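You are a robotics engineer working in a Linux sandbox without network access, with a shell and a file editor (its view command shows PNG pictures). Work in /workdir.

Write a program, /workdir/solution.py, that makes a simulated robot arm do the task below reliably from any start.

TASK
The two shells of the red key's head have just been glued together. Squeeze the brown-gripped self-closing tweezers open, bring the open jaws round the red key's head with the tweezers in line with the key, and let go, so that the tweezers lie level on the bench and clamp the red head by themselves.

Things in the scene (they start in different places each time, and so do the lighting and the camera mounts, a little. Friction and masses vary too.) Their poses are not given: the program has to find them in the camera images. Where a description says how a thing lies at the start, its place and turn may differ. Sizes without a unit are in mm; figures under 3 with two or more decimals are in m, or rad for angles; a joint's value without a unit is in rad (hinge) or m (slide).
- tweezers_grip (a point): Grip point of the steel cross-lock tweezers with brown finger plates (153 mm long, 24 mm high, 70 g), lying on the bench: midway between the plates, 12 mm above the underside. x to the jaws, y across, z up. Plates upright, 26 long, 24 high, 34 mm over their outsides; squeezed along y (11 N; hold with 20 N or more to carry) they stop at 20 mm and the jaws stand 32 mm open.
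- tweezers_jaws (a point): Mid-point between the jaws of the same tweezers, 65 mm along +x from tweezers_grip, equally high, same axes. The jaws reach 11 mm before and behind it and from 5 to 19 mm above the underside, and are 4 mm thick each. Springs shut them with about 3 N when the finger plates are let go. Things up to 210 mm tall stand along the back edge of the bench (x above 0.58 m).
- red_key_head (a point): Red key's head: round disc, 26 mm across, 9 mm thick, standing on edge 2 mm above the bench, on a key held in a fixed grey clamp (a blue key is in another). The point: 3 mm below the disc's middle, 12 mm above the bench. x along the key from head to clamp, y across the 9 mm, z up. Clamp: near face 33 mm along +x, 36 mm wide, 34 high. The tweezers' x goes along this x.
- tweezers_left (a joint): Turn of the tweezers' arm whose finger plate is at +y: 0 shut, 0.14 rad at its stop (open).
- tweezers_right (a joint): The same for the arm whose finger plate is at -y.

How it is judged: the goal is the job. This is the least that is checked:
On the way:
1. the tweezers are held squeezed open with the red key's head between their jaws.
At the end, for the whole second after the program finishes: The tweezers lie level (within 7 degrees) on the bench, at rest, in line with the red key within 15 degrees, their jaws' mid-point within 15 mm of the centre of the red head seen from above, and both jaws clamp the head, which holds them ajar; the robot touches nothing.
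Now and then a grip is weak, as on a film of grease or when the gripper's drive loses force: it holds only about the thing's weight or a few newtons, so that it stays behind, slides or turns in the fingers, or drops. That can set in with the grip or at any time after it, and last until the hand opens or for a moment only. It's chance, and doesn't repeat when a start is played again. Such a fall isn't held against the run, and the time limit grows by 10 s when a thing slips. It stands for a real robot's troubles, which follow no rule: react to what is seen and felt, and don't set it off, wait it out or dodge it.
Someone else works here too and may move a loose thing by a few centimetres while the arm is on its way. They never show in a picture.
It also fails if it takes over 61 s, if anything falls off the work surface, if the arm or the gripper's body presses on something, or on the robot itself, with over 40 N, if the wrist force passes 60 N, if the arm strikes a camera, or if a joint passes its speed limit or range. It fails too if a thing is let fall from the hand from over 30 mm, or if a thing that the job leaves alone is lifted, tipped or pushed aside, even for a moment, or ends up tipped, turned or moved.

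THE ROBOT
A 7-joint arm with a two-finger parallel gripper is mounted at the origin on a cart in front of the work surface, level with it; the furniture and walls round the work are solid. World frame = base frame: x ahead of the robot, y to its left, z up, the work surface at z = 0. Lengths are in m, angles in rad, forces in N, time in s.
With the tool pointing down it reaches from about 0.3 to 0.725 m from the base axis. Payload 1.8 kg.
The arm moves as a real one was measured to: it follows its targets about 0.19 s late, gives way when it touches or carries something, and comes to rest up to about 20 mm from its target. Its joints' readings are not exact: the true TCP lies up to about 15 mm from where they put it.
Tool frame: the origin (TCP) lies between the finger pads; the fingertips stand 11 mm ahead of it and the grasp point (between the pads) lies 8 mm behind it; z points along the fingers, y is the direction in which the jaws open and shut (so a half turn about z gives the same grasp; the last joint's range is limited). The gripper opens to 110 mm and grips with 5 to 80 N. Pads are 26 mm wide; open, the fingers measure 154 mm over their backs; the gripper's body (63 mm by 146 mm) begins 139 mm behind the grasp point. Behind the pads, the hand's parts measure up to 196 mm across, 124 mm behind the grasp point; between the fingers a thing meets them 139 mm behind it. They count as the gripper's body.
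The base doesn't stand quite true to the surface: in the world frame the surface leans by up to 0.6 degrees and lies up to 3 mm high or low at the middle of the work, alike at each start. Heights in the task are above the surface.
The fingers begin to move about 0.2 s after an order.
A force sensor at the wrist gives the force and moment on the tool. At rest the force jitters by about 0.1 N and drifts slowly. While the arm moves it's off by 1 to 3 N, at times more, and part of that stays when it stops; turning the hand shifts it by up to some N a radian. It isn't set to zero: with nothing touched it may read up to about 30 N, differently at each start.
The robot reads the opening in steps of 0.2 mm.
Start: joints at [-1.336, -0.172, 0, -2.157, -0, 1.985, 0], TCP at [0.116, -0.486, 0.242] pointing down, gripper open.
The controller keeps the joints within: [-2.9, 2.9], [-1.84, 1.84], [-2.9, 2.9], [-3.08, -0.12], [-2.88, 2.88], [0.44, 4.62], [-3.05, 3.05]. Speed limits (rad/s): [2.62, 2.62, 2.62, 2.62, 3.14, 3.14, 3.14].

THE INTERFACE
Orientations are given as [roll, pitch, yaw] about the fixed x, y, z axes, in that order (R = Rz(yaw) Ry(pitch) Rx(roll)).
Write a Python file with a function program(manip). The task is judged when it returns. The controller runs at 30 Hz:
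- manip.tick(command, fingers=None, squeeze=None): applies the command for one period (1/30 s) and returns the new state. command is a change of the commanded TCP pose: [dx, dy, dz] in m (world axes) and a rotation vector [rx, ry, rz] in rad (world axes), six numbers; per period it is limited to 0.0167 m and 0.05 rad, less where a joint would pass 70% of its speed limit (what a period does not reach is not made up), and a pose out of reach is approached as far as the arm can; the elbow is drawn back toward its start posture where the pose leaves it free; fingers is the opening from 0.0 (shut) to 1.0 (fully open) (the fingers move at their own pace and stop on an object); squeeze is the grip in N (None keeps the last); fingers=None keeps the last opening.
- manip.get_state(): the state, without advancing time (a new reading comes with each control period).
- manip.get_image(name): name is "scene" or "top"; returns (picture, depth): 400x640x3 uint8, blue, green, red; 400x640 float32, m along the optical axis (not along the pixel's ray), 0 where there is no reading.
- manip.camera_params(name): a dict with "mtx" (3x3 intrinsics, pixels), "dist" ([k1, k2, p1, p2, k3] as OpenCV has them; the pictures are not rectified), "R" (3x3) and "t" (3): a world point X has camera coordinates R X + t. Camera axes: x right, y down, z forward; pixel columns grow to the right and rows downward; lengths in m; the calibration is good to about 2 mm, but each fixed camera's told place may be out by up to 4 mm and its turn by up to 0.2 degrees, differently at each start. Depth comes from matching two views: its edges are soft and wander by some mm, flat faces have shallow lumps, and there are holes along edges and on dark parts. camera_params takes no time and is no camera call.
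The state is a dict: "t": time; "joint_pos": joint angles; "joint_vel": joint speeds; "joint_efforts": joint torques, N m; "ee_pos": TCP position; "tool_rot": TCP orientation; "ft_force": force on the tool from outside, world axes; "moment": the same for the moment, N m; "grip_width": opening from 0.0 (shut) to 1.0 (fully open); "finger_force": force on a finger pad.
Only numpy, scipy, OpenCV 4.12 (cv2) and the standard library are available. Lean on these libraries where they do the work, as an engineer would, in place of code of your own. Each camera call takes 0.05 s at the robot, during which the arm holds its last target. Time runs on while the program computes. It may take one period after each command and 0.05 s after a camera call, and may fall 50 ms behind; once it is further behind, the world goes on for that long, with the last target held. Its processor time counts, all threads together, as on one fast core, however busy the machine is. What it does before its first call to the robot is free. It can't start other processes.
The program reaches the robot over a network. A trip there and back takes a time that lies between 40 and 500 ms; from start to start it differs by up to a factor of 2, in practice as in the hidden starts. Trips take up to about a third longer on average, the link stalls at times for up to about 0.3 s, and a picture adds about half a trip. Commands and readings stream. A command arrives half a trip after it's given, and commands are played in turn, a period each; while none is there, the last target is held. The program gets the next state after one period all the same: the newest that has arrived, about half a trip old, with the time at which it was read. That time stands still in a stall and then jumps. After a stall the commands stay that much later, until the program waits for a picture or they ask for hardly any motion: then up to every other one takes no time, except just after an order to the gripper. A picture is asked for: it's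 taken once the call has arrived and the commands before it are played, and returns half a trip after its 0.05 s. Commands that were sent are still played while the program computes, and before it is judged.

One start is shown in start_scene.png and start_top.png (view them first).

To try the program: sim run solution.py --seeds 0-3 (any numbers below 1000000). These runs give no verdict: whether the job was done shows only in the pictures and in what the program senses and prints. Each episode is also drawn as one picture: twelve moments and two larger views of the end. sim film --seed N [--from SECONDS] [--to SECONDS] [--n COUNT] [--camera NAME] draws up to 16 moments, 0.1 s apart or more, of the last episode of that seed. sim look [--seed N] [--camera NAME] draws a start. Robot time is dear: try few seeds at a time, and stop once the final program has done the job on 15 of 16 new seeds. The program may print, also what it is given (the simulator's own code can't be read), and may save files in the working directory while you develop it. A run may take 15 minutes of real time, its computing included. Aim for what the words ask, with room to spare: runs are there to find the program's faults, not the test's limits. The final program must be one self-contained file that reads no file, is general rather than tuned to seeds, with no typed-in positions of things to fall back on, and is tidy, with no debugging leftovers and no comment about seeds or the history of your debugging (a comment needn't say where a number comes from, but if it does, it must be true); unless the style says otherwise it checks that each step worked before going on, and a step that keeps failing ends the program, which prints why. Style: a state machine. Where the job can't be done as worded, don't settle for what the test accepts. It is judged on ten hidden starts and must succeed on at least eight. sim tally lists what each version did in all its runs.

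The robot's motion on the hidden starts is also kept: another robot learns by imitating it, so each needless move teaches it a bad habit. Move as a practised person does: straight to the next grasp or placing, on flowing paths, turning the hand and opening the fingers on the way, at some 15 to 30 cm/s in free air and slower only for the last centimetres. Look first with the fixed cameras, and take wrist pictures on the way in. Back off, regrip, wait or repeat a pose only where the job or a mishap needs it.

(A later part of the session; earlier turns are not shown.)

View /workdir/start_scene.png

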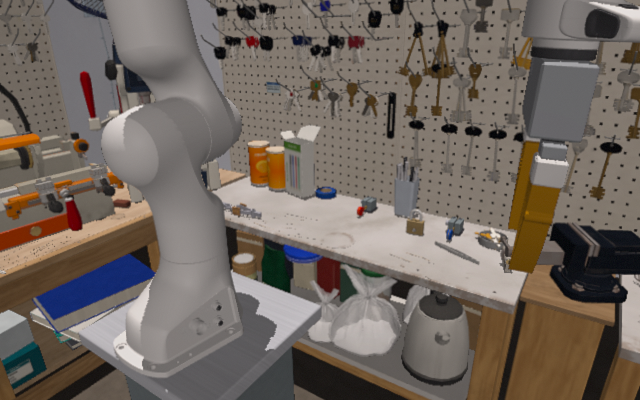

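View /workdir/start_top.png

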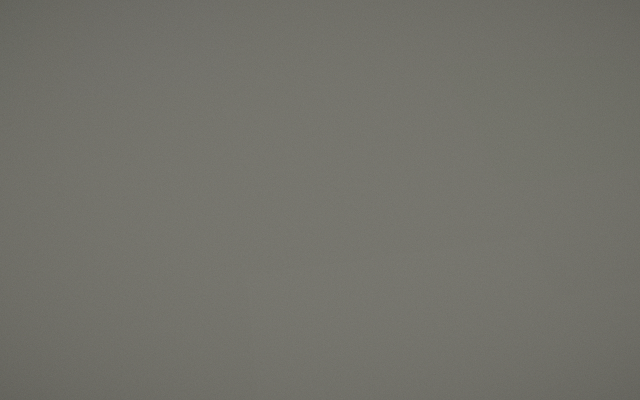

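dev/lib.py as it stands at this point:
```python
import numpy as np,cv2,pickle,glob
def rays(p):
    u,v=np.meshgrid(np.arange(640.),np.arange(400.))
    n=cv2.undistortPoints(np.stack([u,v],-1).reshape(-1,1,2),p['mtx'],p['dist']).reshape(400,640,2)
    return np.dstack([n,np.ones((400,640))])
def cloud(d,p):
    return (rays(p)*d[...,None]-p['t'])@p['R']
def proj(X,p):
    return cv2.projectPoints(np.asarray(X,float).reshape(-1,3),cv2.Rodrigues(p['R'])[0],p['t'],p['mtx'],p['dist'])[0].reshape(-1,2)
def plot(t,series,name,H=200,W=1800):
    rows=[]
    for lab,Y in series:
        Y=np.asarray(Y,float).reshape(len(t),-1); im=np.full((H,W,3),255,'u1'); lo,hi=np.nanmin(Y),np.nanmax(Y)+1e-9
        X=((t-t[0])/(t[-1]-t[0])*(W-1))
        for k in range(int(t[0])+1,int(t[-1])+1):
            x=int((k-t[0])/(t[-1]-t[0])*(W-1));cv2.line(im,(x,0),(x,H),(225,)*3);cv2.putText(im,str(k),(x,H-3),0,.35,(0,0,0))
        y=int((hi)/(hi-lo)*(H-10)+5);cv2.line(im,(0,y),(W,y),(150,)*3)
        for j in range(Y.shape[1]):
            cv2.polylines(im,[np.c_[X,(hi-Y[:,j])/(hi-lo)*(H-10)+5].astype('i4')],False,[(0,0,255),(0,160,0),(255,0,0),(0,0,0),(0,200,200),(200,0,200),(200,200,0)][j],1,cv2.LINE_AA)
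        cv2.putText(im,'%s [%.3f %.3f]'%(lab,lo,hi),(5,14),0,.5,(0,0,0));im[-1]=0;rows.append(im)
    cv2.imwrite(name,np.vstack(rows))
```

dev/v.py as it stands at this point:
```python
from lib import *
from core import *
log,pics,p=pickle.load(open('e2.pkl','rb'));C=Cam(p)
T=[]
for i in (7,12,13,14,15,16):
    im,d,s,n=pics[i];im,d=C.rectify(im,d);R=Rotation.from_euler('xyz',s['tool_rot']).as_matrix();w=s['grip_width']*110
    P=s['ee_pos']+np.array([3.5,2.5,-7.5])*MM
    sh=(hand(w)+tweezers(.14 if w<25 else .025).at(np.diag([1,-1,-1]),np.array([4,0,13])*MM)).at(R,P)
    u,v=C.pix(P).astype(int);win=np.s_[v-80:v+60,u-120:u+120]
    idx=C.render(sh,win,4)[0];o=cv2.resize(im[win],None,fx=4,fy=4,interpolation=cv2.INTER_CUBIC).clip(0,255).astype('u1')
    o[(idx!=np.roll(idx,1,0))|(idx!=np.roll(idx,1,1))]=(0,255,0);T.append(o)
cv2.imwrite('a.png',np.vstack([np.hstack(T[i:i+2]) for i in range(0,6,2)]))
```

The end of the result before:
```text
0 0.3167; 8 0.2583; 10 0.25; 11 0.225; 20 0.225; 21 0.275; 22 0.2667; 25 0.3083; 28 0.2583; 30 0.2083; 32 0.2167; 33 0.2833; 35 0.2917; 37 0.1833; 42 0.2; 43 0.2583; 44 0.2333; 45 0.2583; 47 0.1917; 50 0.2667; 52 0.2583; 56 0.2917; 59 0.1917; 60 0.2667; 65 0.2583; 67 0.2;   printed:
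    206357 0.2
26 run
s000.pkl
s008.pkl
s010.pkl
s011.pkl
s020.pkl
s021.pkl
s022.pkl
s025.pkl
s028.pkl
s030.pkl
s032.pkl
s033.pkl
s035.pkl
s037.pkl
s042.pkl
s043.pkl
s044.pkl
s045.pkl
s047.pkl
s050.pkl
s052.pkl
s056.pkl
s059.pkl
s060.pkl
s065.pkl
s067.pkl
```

```bash
cd /workdir/dev; cat > v.py <<'E'
from lib import *
T=[];H=[]
for f in sorted(glob.glob('st/*.pkl'))[:24]:
    im,d,s,p=pickle.load(open(f,'rb'));X=cloud(d,p);i=im.astype(float)
    m=(i[...,2]>1.9*i[...,1])&(i[...,2]>1.9*i[...,0])&(i[...,2]>70)&(X[...,0]>.33)&(X[...,0]<.58)&(abs(X[...,1])<.45)&(abs(X[...,2]-.015)<.025)
    v,u=np.median(np.argwhere(m),0);k=8;print(f,m.sum(),np.median(X[m],0).round(3),np.median(im[m],0))
    T.append(cv2.warpAffine(im,np.array([[k,0,110-k*u],[0,k,200-k*v]]),(320,290),flags=cv2.INTER_CUBIC))
    H.append(im[:320,480:])
cv2.imwrite('a.png',np.vstack([np.hstack(T[i:i+6]) for i in range(0,24,6)]+[np.hstack(H[:12]),np.hstack(H[12:])]))
E
python3 v.py
```

View /workdir/dev/a.png

```text
st/s000.pkl 40 [ 0.483 -0.221  0.025] [ 58.5  69.5 168. ]
st/s008.pkl 44 [0.518 0.077 0.02 ] [ 49.5  57.5 139.5]
st/s010.pkl 33 [ 0.504 -0.173  0.029] [ 53.  71. 178.]
st/s011.pkl 56 [0.448 0.032 0.013] [ 12.   20.  105.5]
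st/s020.pkl 38 [0.452 0.123 0.022] [ 22.   32.5 138. ]
st/s021.pkl 46 [0.477 0.167 0.024] [ 13.   24.5 132. ]
st/s022.pkl 23 [ 0.449 -0.009  0.016] [ 62.  76. 199.]
st/s025.pkl 60 [ 0.385 -0.232  0.019] [ 21.5  40.  138.5]
st/s028.pkl 28 [ 0.479 -0.047  0.02 ] [ 57.   65.  162.5]
st/s030.pkl 44 [ 0.565 -0.009  0.019] [ 16.5  30.  177. ]
st/s032.pkl 43 [0.486 0.115 0.015] [ 19.  29. 114.]
st/s033.pkl 45 [ 0.416 -0.176  0.019] [ 51.  55. 134.]
st/s035.pkl 45 [0.41  0.074 0.019] [ 19.  27. 115.]
st/s037.pkl 59 [ 0.458 -0.303  0.021] [ 66.  70. 170.]
st/s042.pkl 39 [ 0.49  -0.166  0.022] [ 27.  46. 161.]
st/s043.pkl 51 [ 0.463 -0.149  0.023] [ 57.  64. 145.]
st/s044.pkl 67 [ 0.449 -0.201  0.025] [ 15.  26. 118.]
st/s045.pkl 46 [0.508 0.086 0.017] [ 21.5  32.5 125.5]
st/s047.pkl 33 [ 0.443 -0.295  0.025] [ 47.  58. 177.]
st/s050.pkl 31 [ 0.423 -0.148  0.023] [ 65.  73. 169.]
st/s052.pkl 69 [ 0.496 -0.13   0.019] [ 17.  26. 127.]
st/s056.pkl 52 [ 0.527 -0.202  0.023] [ 19.5  31.5 135.5]
st/s059.pkl 33 [0.399 0.13  0.017] [ 50.  56. 135.]
st/s060.pkl 30 [ 0.428 -0.215  0.02 ] [ 68.   79.5 192.5]
```

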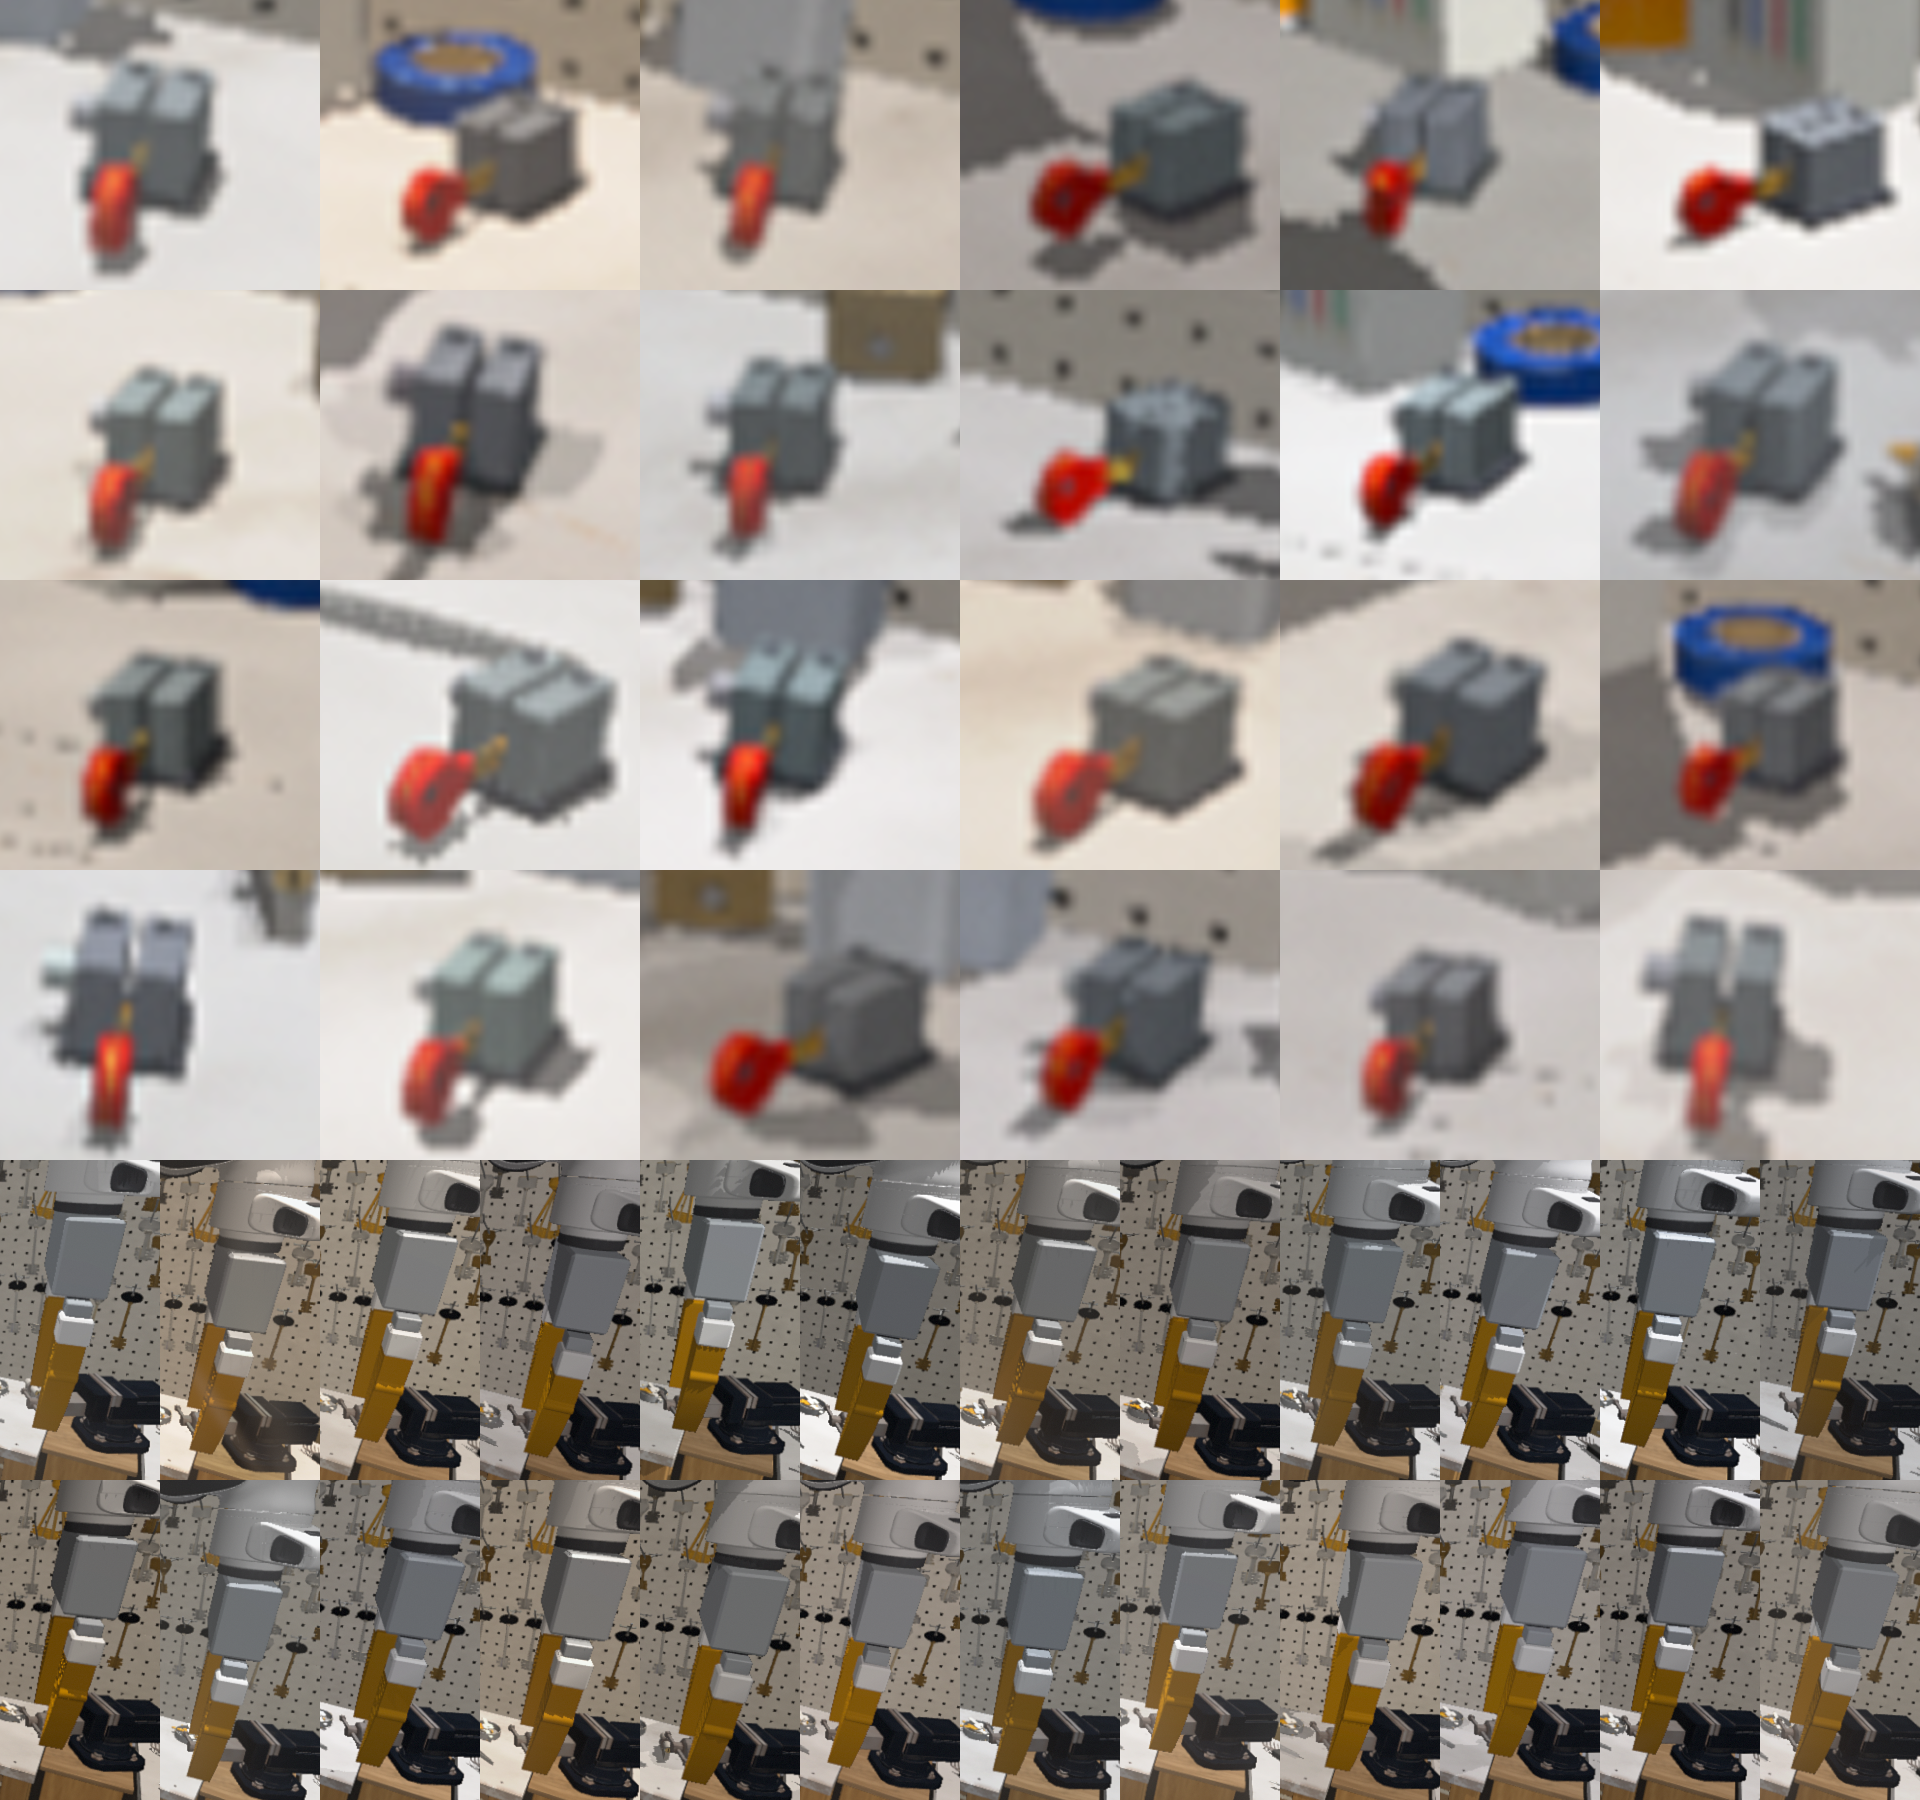

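```bash
cd /workdir/dev; cat > percep.py <<'E'
"""Clamp the red key's head with the self-closing tweezers.

The "top" camera's view is blocked, so all seeing is done with "scene": simple models of the
key, the tweezers and the hand are drawn into the picture and moved until they match it.
Seeing the hand in the same picture as the things takes out the errors of joints and camera.
"""
import cv2
import numpy as np
from scipy.optimize import least_squares
from scipy.spatial.transform import Rotation

cv2.setNumThreads(1)

MM = 1e-3
UP = np.array([0.0, 0.0, 1.0])
FLIP = np.diag([1.0, -1.0, -1.0])      # tool axes of a hand that points down
FULL_OPENING = 110 * MM
FINGERTIP = 11 * MM                    # ahead of the TCP
JAW_REACH = 65 * MM                    # from the tweezers' grip point to their jaws
WORK_X, WORK_Y = (0.30, 0.62), 0.48    # the part of the bench that is searched


def wrap(angle):
    return (angle + np.pi) % (2 * np.pi) - np.pi


def turn(rotvec):
    return cv2.Rodrigues(np.asarray(rotvec, float))[0]


def heading(yaw):
    return np.array([np.cos(yaw), np.sin(yaw), 0.0])


def yaw_of(rot):
    return np.arctan2(rot[1, 0], rot[0, 0])


# ------------------------------------------------------------------ models (sizes in mm)

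BLOCK_FACES = np.array([[3, 2, 1, 0], [4, 5, 6, 7], [0, 1, 5, 4], [1, 2, 6, 5], [2, 3, 7, 6], [3, 0, 4, 7]])


class Shape:
    """Outward-facing quadrilaterals; the tinted ones carry the colour the thing is known by."""

    def __init__(self, quads, tinted):
        self.quads, self.tinted = quads, tinted

    def at(self, rot, pos):
        return Shape(self.quads @ rot.T + pos, self.tinted)


def join(*parts):
    return Shape(np.concatenate([p.quads for p in parts]), np.concatenate([p.tinted for p in parts]))


def block(corners, tinted=False):
    """A convex solid between two quadrilaterals."""
    corners = np.array(corners, float) * MM
    quads = corners[BLOCK_FACES]
    normals = np.cross(quads[:, 2] - quads[:, 0], quads[:, 3] - quads[:, 1])
    inward = (normals * (quads.mean(1) - corners.mean(0))).sum(1) < 0
    quads[inward] = quads[inward, ::-1]
    return Shape(quads, np.full(6, tinted))


def bar(a, b, thick, low, high, tinted=False):
    """An upright strip from a to b, both (x, y)."""
    a, b = np.array(a, float), np.array(b, float)
    side = np.array([a[1] - b[1], b[0] - a[0]]) * thick / 2 / np.linalg.norm(b - a)
    return block([(*c, z) for z in (low, high) for c in (a - side, b - side, b + side, a + side)], tinted)


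HS = np.array([1.5,16,29.5,39,-102,11.5,13,24,73,-147,-215,14,13,43,-128.])
def hand_shape(opening, S=None):
    """The gripper in the tool frame."""
    y0,y1,y2,y3,zt,h0,h1,bx,by,bz0,bz1,wx,wy0,wy1,wz=HS if S is None else S
    def ring(half, y0, y1, z):
        return [(-half, y0, z), (half, y0, z), (half, y1, z), (-half, y1, z)]

    parts = [block(ring(bx, -by, by, bz0) + ring(bx, -by, by, bz1))]
    pad = opening / MM / 2
    for s in (1, -1):
        rings = [ring(h0+(h1-h0)*(11-z)/113, s * pad, s * (pad + thick), z)
                 for thick, z in ((y0, 11), (y1, -18), (y2, -55), (y3, zt))]
        parts += [block(a + b, True) for a, b in zip(rings, rings[1:])]
        parts.append(block([c for z in (zt, bz0) for c in ring(wx, s * (pad + wy0), s * (pad + wy1), z)]))
    return join(*parts)


def tweezers_shape(angle):
    """The tweezers, their arms turned open by angle; the origin is under the grip point."""
    parts = [bar((-75, 0), (-54, 0), 7, 5, 19), bar((-55, 0), (-45, 0), 10, 0, 23)]
    pivot = np.array([-50 * MM, 0, 0])
    for s, crossing in ((1, (14, 18)), (-1, (6, 10))):
        line = [(-46, 3 * s), (-29, 9.5 * s), (-12, 11 * s), (12, 14 * s), (22, 11 * s)]
        arm = join(*[bar(a, b, 2.5, 6, 18) for a, b in zip(line, line[1:])],
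                   bar((-13, 13.7 * s), (13, 17.3 * s), 3, 0, 24, True),
                   bar((22, 11 * s), (45, -7 * s), 2.5, *crossing),
                   bar((45, -7 * s), (55, -3 * s), 2.5, 6, 18),
                   bar((54, -2.5 * s), (76, -2 * s), 4, 5, 19))
        rot = turn(-s * angle * UP)
        parts.append(arm.at(rot, pivot - rot @ pivot))
    return join(*parts)


KS=np.array([19,5,66,18.,34])
def key_shape(S=None):
    """The red key in its clamp; the origin is under the middle of the head."""
    nl,nh,cl,cw,ch=KS if S is None else S
    chord = bar((-12.8, 0), (12.8, 0), 9, -3.4, 3.4, True)
    disc = [chord.at(turn([0, a, 0]), 15 * MM * UP) for a in np.arange(6) * np.pi / 6]
    return join(*disc, bar((10, 0), (nl, 0), 8, 15-nh, 15+nh, True), bar((nl, 0), (33, 0), 2, 11, 19),
                bar((33, 0), (cl, 0), 2*cw, 0, ch))


SHUT, AJAR, OPEN = (tweezers_shape(a) for a in (0.0, 0.04, 0.14))
KEY = key_shape()


# ------------------------------------------------------------------ seeing

def blur(image, sigma):
    return cv2.GaussianBlur(image, (0, 0), sigma)


def grow(mask, pixels):
    return cv2.dilate(mask.astype(np.uint8), np.ones((2 * pixels + 1,) * 2, np.uint8)) > 0


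class Camera:
    """The scene camera with its distortion taken out."""
    SIZE = (640, 400)
    FINE = 3        # models are drawn this much finer than the picture

    def __init__(self, params):
        self.mtx, self.rot, self.shift = params["mtx"], params["R"], params["t"]
        self.pos = -self.rot.T @ self.shift
        self.maps = cv2.initUndistortRectifyMap(self.mtx, params["dist"], None, self.mtx, self.SIZE, cv2.CV_32FC1)
        u, v = np.meshgrid(*map(np.arange, self.SIZE))
        self.to_ray = np.linalg.inv(self.mtx).T
        self.rays = (np.dstack([u, v, np.ones_like(u)]) @ (self.to_ray @ self.rot)).astype(np.float32)

    def rectify(self, image):
        return cv2.remap(image.astype(np.float32), *self.maps, cv2.INTER_LINEAR)

    def project(self, points):
        """Pixel places and depths of world points."""
        c = (points @ self.rot.T + self.shift) @ self.mtx.T
        return c[..., :2] / c[..., 2:], c[..., 2]

    def window(self, shape, margin):
        """The part of the picture round a shape, as a pair of slices."""
        pixels = self.project(shape.quads)[0].reshape(-1, 2)
        low = np.clip(pixels.min(0) - margin, 0, np.subtract(self.SIZE, 4)).astype(int)
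        high = np.clip(pixels.max(0) + margin, low + 4, self.SIZE).astype(int)
        return np.s_[low[1]:high[1], low[0]:high[0]]

    def draw(self, shape, window, behind):
        """Per pixel: the share the shape covers, the share it tints, and the depth with it there."""
        k, (height, width) = self.FINE, behind.shape
        corner = np.array([window[1].start, window[0].start])
        pixels, depths = self.project(shape.quads)
        fine = (pixels - corner + 0.5) * k - 0.5
        a, b = fine[:, 2] - fine[:, 0], fine[:, 3] - fine[:, 1]
        area = a[:, 0] * b[:, 1] - a[:, 1] * b[:, 0]
        front = np.flatnonzero(area < -1e-3)
        front = front[np.argsort(-depths[front].mean(1))]
        fine, a, b, area, near = fine[front], a[front], b[front], area[front], 1 / depths[front]
        index = np.zeros((height * k, width * k), np.uint8)
        for i, polygon in enumerate(np.rint(fine * 16).astype(np.int32), 1):
            cv2.fillConvexPoly(index, polygon, i, cv2.LINE_8, 4)

        def paint(values):
            table = np.zeros(256, np.float32)
            table[1:len(values) + 1] = values
            return cv2.LUT(index, table)

        def shrink(image):
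            return cv2.resize(image, (width, height), interpolation=cv2.INTER_AREA)

        # Over a flat face, 1 / depth is linear in the pixel coordinates.
        da, db = near[:, 2] - near[:, 0], near[:, 3] - near[:, 1]
        du, dv = (da * b[:, 1] - db * a[:, 1]) / area, (db * a[:, 0] - da * b[:, 0]) / area
        nearness = paint(near[:, 0] - du * fine[:, 0, 0] - dv * fine[:, 0, 1])
        nearness += paint(du) * np.arange(width * k, dtype=np.float32)
        nearness += paint(dv) * np.arange(height * k, dtype=np.float32)[:, None]
        nearness = cv2.min(cv2.max(nearness, paint(near.min(1))), paint(near.max(1)))
        cover = shrink(paint(np.ones(len(front))))
        depth = cover * cover / (shrink(nearness) + 1e-9) + (1 - cover) * behind
        return cover, shrink(paint(shape.tinted[front])), np.minimum(depth, behind)


class Bench:
    """The work surface as the camera sees it: its plane, its colour and its front edge."""

    def __init__(self, camera, colour, depth):
        points = camera.pos + camera.rays[::2, ::2] * depth[::2, ::2, None]
        near = in_work_area(points) & (abs(points[..., 2]) < 20 * MM)
        points, colours = points[near], colour[::2, ::2][near]
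        terms = np.c_[points[:, :2], np.ones(len(points))]
        self.plane = np.array([0, 0, np.median(points[:, 2])])
        for limit in (10 * MM, 5 * MM, 4 * MM, 4 * MM):
            flat = abs(points[:, 2] - terms @ self.plane) < limit
            self.plane = np.linalg.lstsq(terms[flat], points[flat, 2], rcond=None)[0]
        self.lean = turn([self.plane[1], -self.plane[0], 0])
        self.white = np.percentile(colours[flat], 60, axis=0).astype(np.float32)
        self.sink = (camera.rays @ np.r_[self.plane[:2], -1]).astype(np.float32)   # height lost per unit of depth
        self.depth = np.float32(self.height(camera.pos)) / np.maximum(self.sink, 0.05)

    def height(self, points):
        return points[..., 2] - points[..., :2] @ self.plane[:2] - self.plane[2]

    def point(self, xy, height=0.0):
        return np.array([xy[0], xy[1], self.plane @ [xy[0], xy[1], 1] + height])

    def frame(self, pose):
        """Rotation and origin of a thing that lies at (x, y, yaw)."""
        return self.lean @ turn(pose[2] * UP), self.point(pose)


def in_work_area(points):
    return (points[..., 0] > WORK_X[0]) & (points[..., 0] < WORK_X[1]) & (abs(points[..., 1]) < WORK_Y)


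class View:
    """One picture: colours relative to the bench's, depths (NaN in holes) and heights."""

    def __init__(self, camera, picture, depth, bench=None):
        colour, valid = camera.rectify(picture), camera.rectify(depth > 0)
        self.depth = np.where(valid > 0.5, camera.rectify(depth) / np.maximum(valid, 0.5), np.float32(np.nan))
        self.camera, self.bench = camera, bench or Bench(camera, colour, self.depth)
        self.blue, self.green, self.red = (c / w for c, w in zip(cv2.split(colour), self.bench.white))
        self.height = (self.bench.depth - self.depth) * self.bench.sink

    def points(self, where):
        return self.camera.pos + self.camera.rays[where] * self.depth[where][..., None]

    def blobs(self, mask, least):
        """Pixel lists of the mask's patches that lie low in the work area."""
        mask = mask & (self.height > 3 * MM) & (self.height < 32 * MM)
        mask[mask] = in_work_area(self.points(mask))
        count, labels = cv2.connectedComponents(mask.astype(np.uint8))
        rows, cols = np.nonzero(mask)
        patches = [labels[rows, cols] == i for i in range(1, count)]
        return [(rows[p], cols[p]) for p in patches if p.sum() >= least]


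def soften(residual):
    """Rescale residuals so that their squares grow only logarithmically."""
    return np.sign(residual) * np.sqrt(np.log1p(residual * residual))


def descend(residuals, start, steps, rounds):
    """Damped Gauss-Newton; steps are coarse, since a drawing changes in jumps.
    Returns the parameters, the cost and the curvature."""
    x, steps = np.array(start, float), np.asarray(steps, float)
    r = residuals(x)
    for i in range(rounds):
        probes = np.diag(steps) * (-1) ** i
        jac = np.array([residuals(x + p) - r for p in probes], float)
        curvature = jac @ jac.T
        move = -probes @ np.linalg.solve(curvature + 1e-3 * np.eye(len(x)), jac @ r)
        best = None
        for gain in (1, 2, 4):
            trial = residuals(x + gain * move)
            if trial @ trial >= (r @ r if best is None else best[1] @ best[1]):
                break
            best = x + gain * move, trial
        if best is not None:
            x, r = best
        elif i:
            break
    return x, float(r @ r), curvature / np.outer(steps, steps)


class BenchMatch:
    """Compares a picture with a thing lying on the bench: by height, by its tint, and by
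    being darker than the bench (which shadows are too, so stray darkness counts little)."""

    def __init__(self, view, shape, window, tint, hidden):
        self.view, self.shape, self.window = view, shape, window
        self.behind, self.sink = view.bench.depth[window], view.bench.sink[window]
        height = view.height[window]
        self.seen = ~hidden
        self.on_bench = self.seen & ~grow(height < -8 * MM, 1)
        self.felt = self.on_bench & np.isfinite(height)
        self.height = np.nan_to_num(height)
        flat = self.felt & (abs(self.height) < 5 * MM)
        light = view.blue[window]
        lit = np.percentile(light[flat], 80) if flat.any() else 1.0
        self.dark = np.clip((0.97 - light / lit) / 0.4, 0, 1)
        self.tint = np.clip(tint, 0, 1)
        nothing = np.zeros_like(self.behind)
        empty = self.compare(nothing, nothing, self.behind)
        self.empty = float(empty @ empty)

    def compare(self, cover, tint, depth):
        height = blur((self.behind - depth) * self.sink, 1.2)
        excess = blur(cover, 0.6) - self.dark
        return soften(np.concatenate([
            (height - self.height)[self.felt] / (6 * MM),
            (blur(tint, 0.6) - self.tint)[self.seen] / 0.35,
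            np.where(excess > 0, excess / 0.45, excess / 0.9)[self.on_bench]]))

    def residuals(self, pose):
        placed = self.shape.at(*self.view.bench.frame(pose))
        return self.compare(*self.view.camera.draw(placed, self.window, self.behind))

    def gain(self, pose):
        """How much better the picture is explained with the thing at pose than without it."""
        r = self.residuals(pose)
        return self.empty - float(r @ r)

    def refine(self, pose, rounds=5):
        pose, cost, _ = descend(self.residuals, pose, (2 * MM, 2 * MM, 0.04), rounds)
        return pose, self.empty - cost


def surroundings(view, centre, reach):
    """The window that holds everything low within reach of a point on the bench."""
    ring = join(*[bar((-reach / MM, 0), (reach / MM, 0), 1, 0, 34).at(turn(a * UP), view.bench.point(centre))
                  for a in np.arange(4) * np.pi / 4])
    return view.camera.window(ring, 3)


def find_key(view):
    """Pose (x, y, yaw) of the red head, or None."""
    redness = view.red - np.maximum(view.green, view.blue)
    patches = view.blobs((redness > 0.45 * view.red) & (redness > 0.15) & (view.green < view.blue + 0.3 * redness), 8)
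    for patch in sorted(patches, key=lambda p: -len(p[0])):
        head = np.median(view.points(patch), axis=0)
        window = surroundings(view, head, 85 * MM)
        match = BenchMatch(view, KEY, window, redness[window] / np.percentile(redness[patch], 40),
                           grow(view.height[window] > 45 * MM, 1))
        start = max(([head[0], head[1], yaw] for yaw in np.arange(-np.pi, np.pi, 0.25)), key=match.gain)
        pose, gain = match.refine(start, 8)
        if gain > 100:
            return pose,gain,match
    return None


def tweezers_match(view, centre, shape, hidden=None):
    window = surroundings(view, centre, 100 * MM)
    hidden = grow(view.height[window] > 31 * MM, 2) | (False if hidden is None else hidden[window])
    brown = view.red[window] - view.blue[window]
    close = np.linalg.norm(view.points(window)[..., :2] - centre[:2], axis=-1) < 45 * MM
    plates = brown[close & ~hidden & (brown > 0.1)]
    return BenchMatch(view, shape, window, brown / (np.percentile(plates, 60) if len(plates) else 0.3), hidden)


def find_tweezers(view, hidden=None):
    """Pose (x, y, yaw) of the grip point and how clearly it beats the reverse one, or None."""
    brown = view.red - view.blue
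    mask = (brown > 0.1) & (brown > 0.25 * view.red) & (view.green < view.blue + 0.62 * brown) \
        & (view.green > view.blue + 0.22 * brown) & ~grow(view.height > 31 * MM, 1)
    if hidden is not None:
        mask &= ~hidden
    places = []
    for patch in sorted(view.blobs(mask, 3), key=lambda p: -len(p[0])):
        place = np.median(view.points(patch), axis=0)
        if all(np.linalg.norm(place - p) > 60 * MM for p in places):
            places.append(place)
    found = []
    for place in places[:4]:
        match = tweezers_match(view, place, SHUT, hidden)
        # The patch is one of the plates, so the grip point lies to its side.
        starts = [np.r_[(place + 16 * MM * heading(yaw + np.pi / 2))[:2], yaw] for yaw in np.arange(0, 2 * np.pi, np.pi / 16)]
        starts.sort(key=match.gain, reverse=True)
        found.append((*max((match.refine(s, 2) for s in starts[:3]), key=lambda f: f[1]), match))
    if not found:
        return None
    pose, _, match = max(found, key=lambda f: f[1])
    pose, gain = match.refine(pose)
    back, back_gain = match.refine(pose + [0, 0, np.pi])
    return (pose if gain > back_gain else back), abs(gain - back_gain), max(gain,back_gain), match, [round(f[1]) for f in found]
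E
cat > t1.py <<'E'
import pickle,glob,time,sys
from percep import *
np.set_printoptions(precision=3,suppress=True,linewidth=200)
def overlay(view,shape,size=(400,260),k=6):
    c=view.camera;u,v=c.project(shape.quads.reshape(-1,3).mean(0))[0].astype(int);w,h=size[0]//k//2,size[1]//k//2
    win=np.s_[v-h:v+h,u-w:u+w];im=np.dstack([view.blue,view.green,view.red])[win]*220
    o=cv2.resize(im,None,fx=k,fy=k,interpolation=cv2.INTER_CUBIC).clip(0,255).astype('u1')
    a,b,_=c.draw(shape,win,np.full(im.shape[:2],3,'f4'))
    for m,col in((a,(0,255,0)),(b,(255,0,255))):
        cs=cv2.findContours((cv2.resize(m,None,fx=k,fy=k)>.5).astype('u1'),cv2.RETR_LIST,cv2.CHAIN_APPROX_NONE)[0];cv2.drawContours(o,cs,-1,col,1)
    return o
def sheet(T,n,name):
    T=T+[T[0]*0]*(-len(T)%n);cv2.imwrite(name,np.vstack([np.hstack(T[i:i+n]) for i in range(0,len(T),n)]))
if __name__=='__main__':
  A=[];B=[]
  for f in sorted(glob.glob('st/*.pkl')):
    im,d,s,p=pickle.load(open(f,'rb'));t0=time.process_time();c=Camera(p);v=View(c,im,d);t1=time.process_time()
    k=find_key(v);t2=time.process_time();t=find_tweezers(v);t3=time.process_time()
    X=v.points(np.s_[:,:]);m=(abs(v.height)<.003)&(X[...,0]>.3)&(abs(X[...,1])<.2)&(X[...,0]<.6)
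    print(f[3:7],v.bench.plane*1e3,'key',k[0],round(k[1]),'grip x %.3f edge %.3f'%(k[0][0]-.065*np.cos(k[0][2]),np.percentile(X[m][:,0],.5)),'tw',t and (t[0],round(t[1]),round(t[2]),t[4]),'%.2f %.2f %.2f'%(t1-t0,t2-t1,t3-t2))
    B.append(overlay(v,KEY.at(*v.bench.frame(k[0])),(270,240)))
    if t:A.append(overlay(v,SHUT.at(*v.bench.frame(t[0]))));cv2.putText(A[-1],f[3:7],(3,15),0,.6,(255,0,0))
  sheet(A,5,'a.png');sheet(B,7,'b.png')
E
export OMP_NUM_THREADS=1 OPENBLAS_NUM_THREADS=1; python3 t1.py
```

View /workdir/dev/a.png

View /workdir/dev/b.png

```text
s000 [ 3.198 -8.878  5.343] key [ 0.48  -0.221  0.17 ] 706 grip x 0.416 edge 0.335 tw (array([0.433, 0.378, 9.011]), 29, 627, [391, 598, 176, 565]) 0.03 0.02 0.13
s008 [  9.43  -11.548   0.893] key [ 0.522  0.079 -0.091] 900 grip x 0.457 edge 0.342 tw (array([ 0.644, -0.058,  7.57 ]), 13, 555, [445, 521, 282, 20]) 0.02 0.02 0.15
s010 [ 11.509 -11.805   3.313] key [ 0.51  -0.17   0.246] 879 grip x 0.447 edge 0.337 tw (array([0.608, 0.316, 7.875]), 19, 445, [351, 107, -196]) 0.02 0.02 0.11
s011 [  1.98  -12.097  -1.957] key [ 0.448  0.033 -0.306] 979 grip x 0.386 edge 0.338 tw (array([0.449, 0.384, 9.171]), 29, 548, [372, 518, 267, 216]) 0.02 0.02 0.16
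s020 [  5.692 -10.822   5.519] key [0.454 0.124 0.332] 641 grip x 0.392 edge 0.335 tw (array([0.609, 0.359, 4.601]), 7, 313, [312, 174, -19, 199]) 0.01 0.02 0.13
s021 [ 9.781 -9.836  4.493] key [ 0.484  0.171 -0.271] 841 grip x 0.421 edge 0.341 tw (array([0.456, 0.401, 5.873]), 50, 609, [336, 609, 413, 195]) 0.02 0.02 0.16
s022 [  3.84  -10.567  -2.746] key [ 0.443 -0.014  0.241] 817 grip x 0.380 edge 0.339 tw (array([0.478, 0.145, 0.318]), 99, 491, [443, 160, 211, 491]) 0.02 0.02 0.15
s025 [  5.684 -11.21   -2.142] key [ 0.387 -0.231  0.187] 1137 grip x 0.323 edge 0.338 tw (array([0.43 , 0.26 , 0.534]), 48, 493, [324, 493, -84, 263]) 0.01 0.03 0.15
s028 [  4.94  -11.083  -2.548] key [ 0.481 -0.046  0.281] 715 grip x 0.419 edge 0.338 tw (array([0.41 , 0.246, 7.432]), 82, 611, [331, 529, -27, 397]) 0.02 0.02 0.14
s030 [  7.127 -13.206  -0.509] key [ 0.571 -0.007 -0.244] 889 grip x 0.508 edge 0.342 tw (array([0.449, 0.172, 8.653]), 93, 667, [351, 574, 25, 156]) 0.01 0.02 0.16
s032 [  3.104 -13.434  -0.47 ] key [0.489 0.117 0.093] 761 grip x 0.424 edge 0.337 tw (array([ 0.615, -0.338,  6.886]), 41, 426, [312, 364]) 0.01 0.02 0.09
s033 [  6.989 -11.166  -0.662] key [ 0.416 -0.176  0.036] 1068 grip x 0.351 edge 0.340 tw (array([0.505, 0.269, 5.26 ]), 110, 744, [326, 744, 20, 109]) 0.01 0.02 0.12
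s035 [  3.339 -13.271   1.571] key [0.414 0.077 0.264] 804 grip x 0.351 edge 0.339 tw (array([0.428, 0.365, 0.13 ]), 12, 354, [286, 353, 185, 8]) 0.01 0.02 0.14
s037 [  5.839 -16.594  -4.067] key [ 0.459 -0.302 -0.273] 1402 grip x 0.396 edge 0.344 tw (array([0.523, 0.199, 5.09 ]), 94, 611, [441, 322, 610, -63]) 0.01 0.02 0.14
s042 [  0.776 -13.812   1.925] key [ 0.493 -0.165  0.174] 900 grip x 0.429 edge 0.339 tw (array([0.473, 0.276, 0.213]), 77, 598, [330, 598, 203, -165]) 0.01 0.02 0.14
s043 [ 4.809 -7.853  3.254] key [ 0.463 -0.148 -0.127] 1075 grip x 0.398 edge 0.342 tw (array([0.533, 0.154, 5.467]), 41, 729, [411, 287, 722, 10]) 0.01 0.02 0.12
s044 [  4.375 -10.798   4.171] key [ 0.452 -0.199 -0.076] 1158 grip x 0.387 edge 0.341 tw (array([0.435, 0.185, 4.598]), 140, 805, [272, 805, -60, 128]) 0.01 0.02 0.16
s045 [  2.317 -12.409   1.088] key [0.511 0.088 0.092] 938 grip x 0.446 edge 0.338 tw (array([0.459, 0.296, 0.321]), 44, 582, [308, 582, 154, 95]) 0.01 0.02 0.15
s047 [  7.497 -13.002   0.348] key [ 0.45  -0.294  0.267] 988 grip x 0.387 edge 0.338 tw (array([0.518, 0.326, 4.514]), 134, 582, [332, 582, 166, -224]) 0.01 0.02 0.14
s050 [  2.068 -12.7    -0.289] key [ 0.428 -0.147  0.038] 1051 grip x 0.363 edge 0.340 tw (array([0.612, 0.367, 4.631]), 16, 343, [343, 303, 70, 162]) 0.01 0.02 0.12
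s052 [  4.063 -11.48    3.247] key [ 0.497 -0.129 -0.296] 955 grip x 0.435 edge 0.337 tw (array([0.461, 0.292, 5.796]), 82, 688, [297, 688, 361, 49]) 0.02 0.02 0.14
s056 [ 2.016 -9.526  5.564] key [ 0.526 -0.202 -0.027] 845 grip x 0.461 edge 0.338 tw (array([0.42 , 0.287, 5.56 ]), 87, 694, [348, 694, 58, 122]) 0.02 0.02 0.14
s059 [  4.227 -11.532   0.854] key [0.4   0.129 0.313] 682 grip x 0.338 edge 0.336 tw (array([0.422, 0.278, 4.206]), 111, 441, [322, 426, -17, 48]) 0.01 0.02 0.14
s060 [  3.544 -13.852  -1.255] key [ 0.427 -0.216  0.348] 760 grip x 0.366 edge 0.340 tw (array([0.608, 0.312, 7.867]), 12, 522, [436, -18, 224, 164]) 0.01 0.02 0.18
s065 [  5.755 -10.47   -3.042] key [ 0.468 -0.013 -0.306] 971 grip x 0.406 edge 0.344 tw (array([0.616, 0.33 , 7.924]), 72, 435, [356, 277, -123, 5]) 0.01 0.02 0.15
s067 [  6.298 -14.652  -3.069] key [ 0.489 -0.13  -0.106] 1071 grip x 0.425 edge 0.336 tw (array([0.443, 0.247, 6.12 ]), 66, 639, [316, 636, 89, 372]) 0.01 0.02 0.14
```

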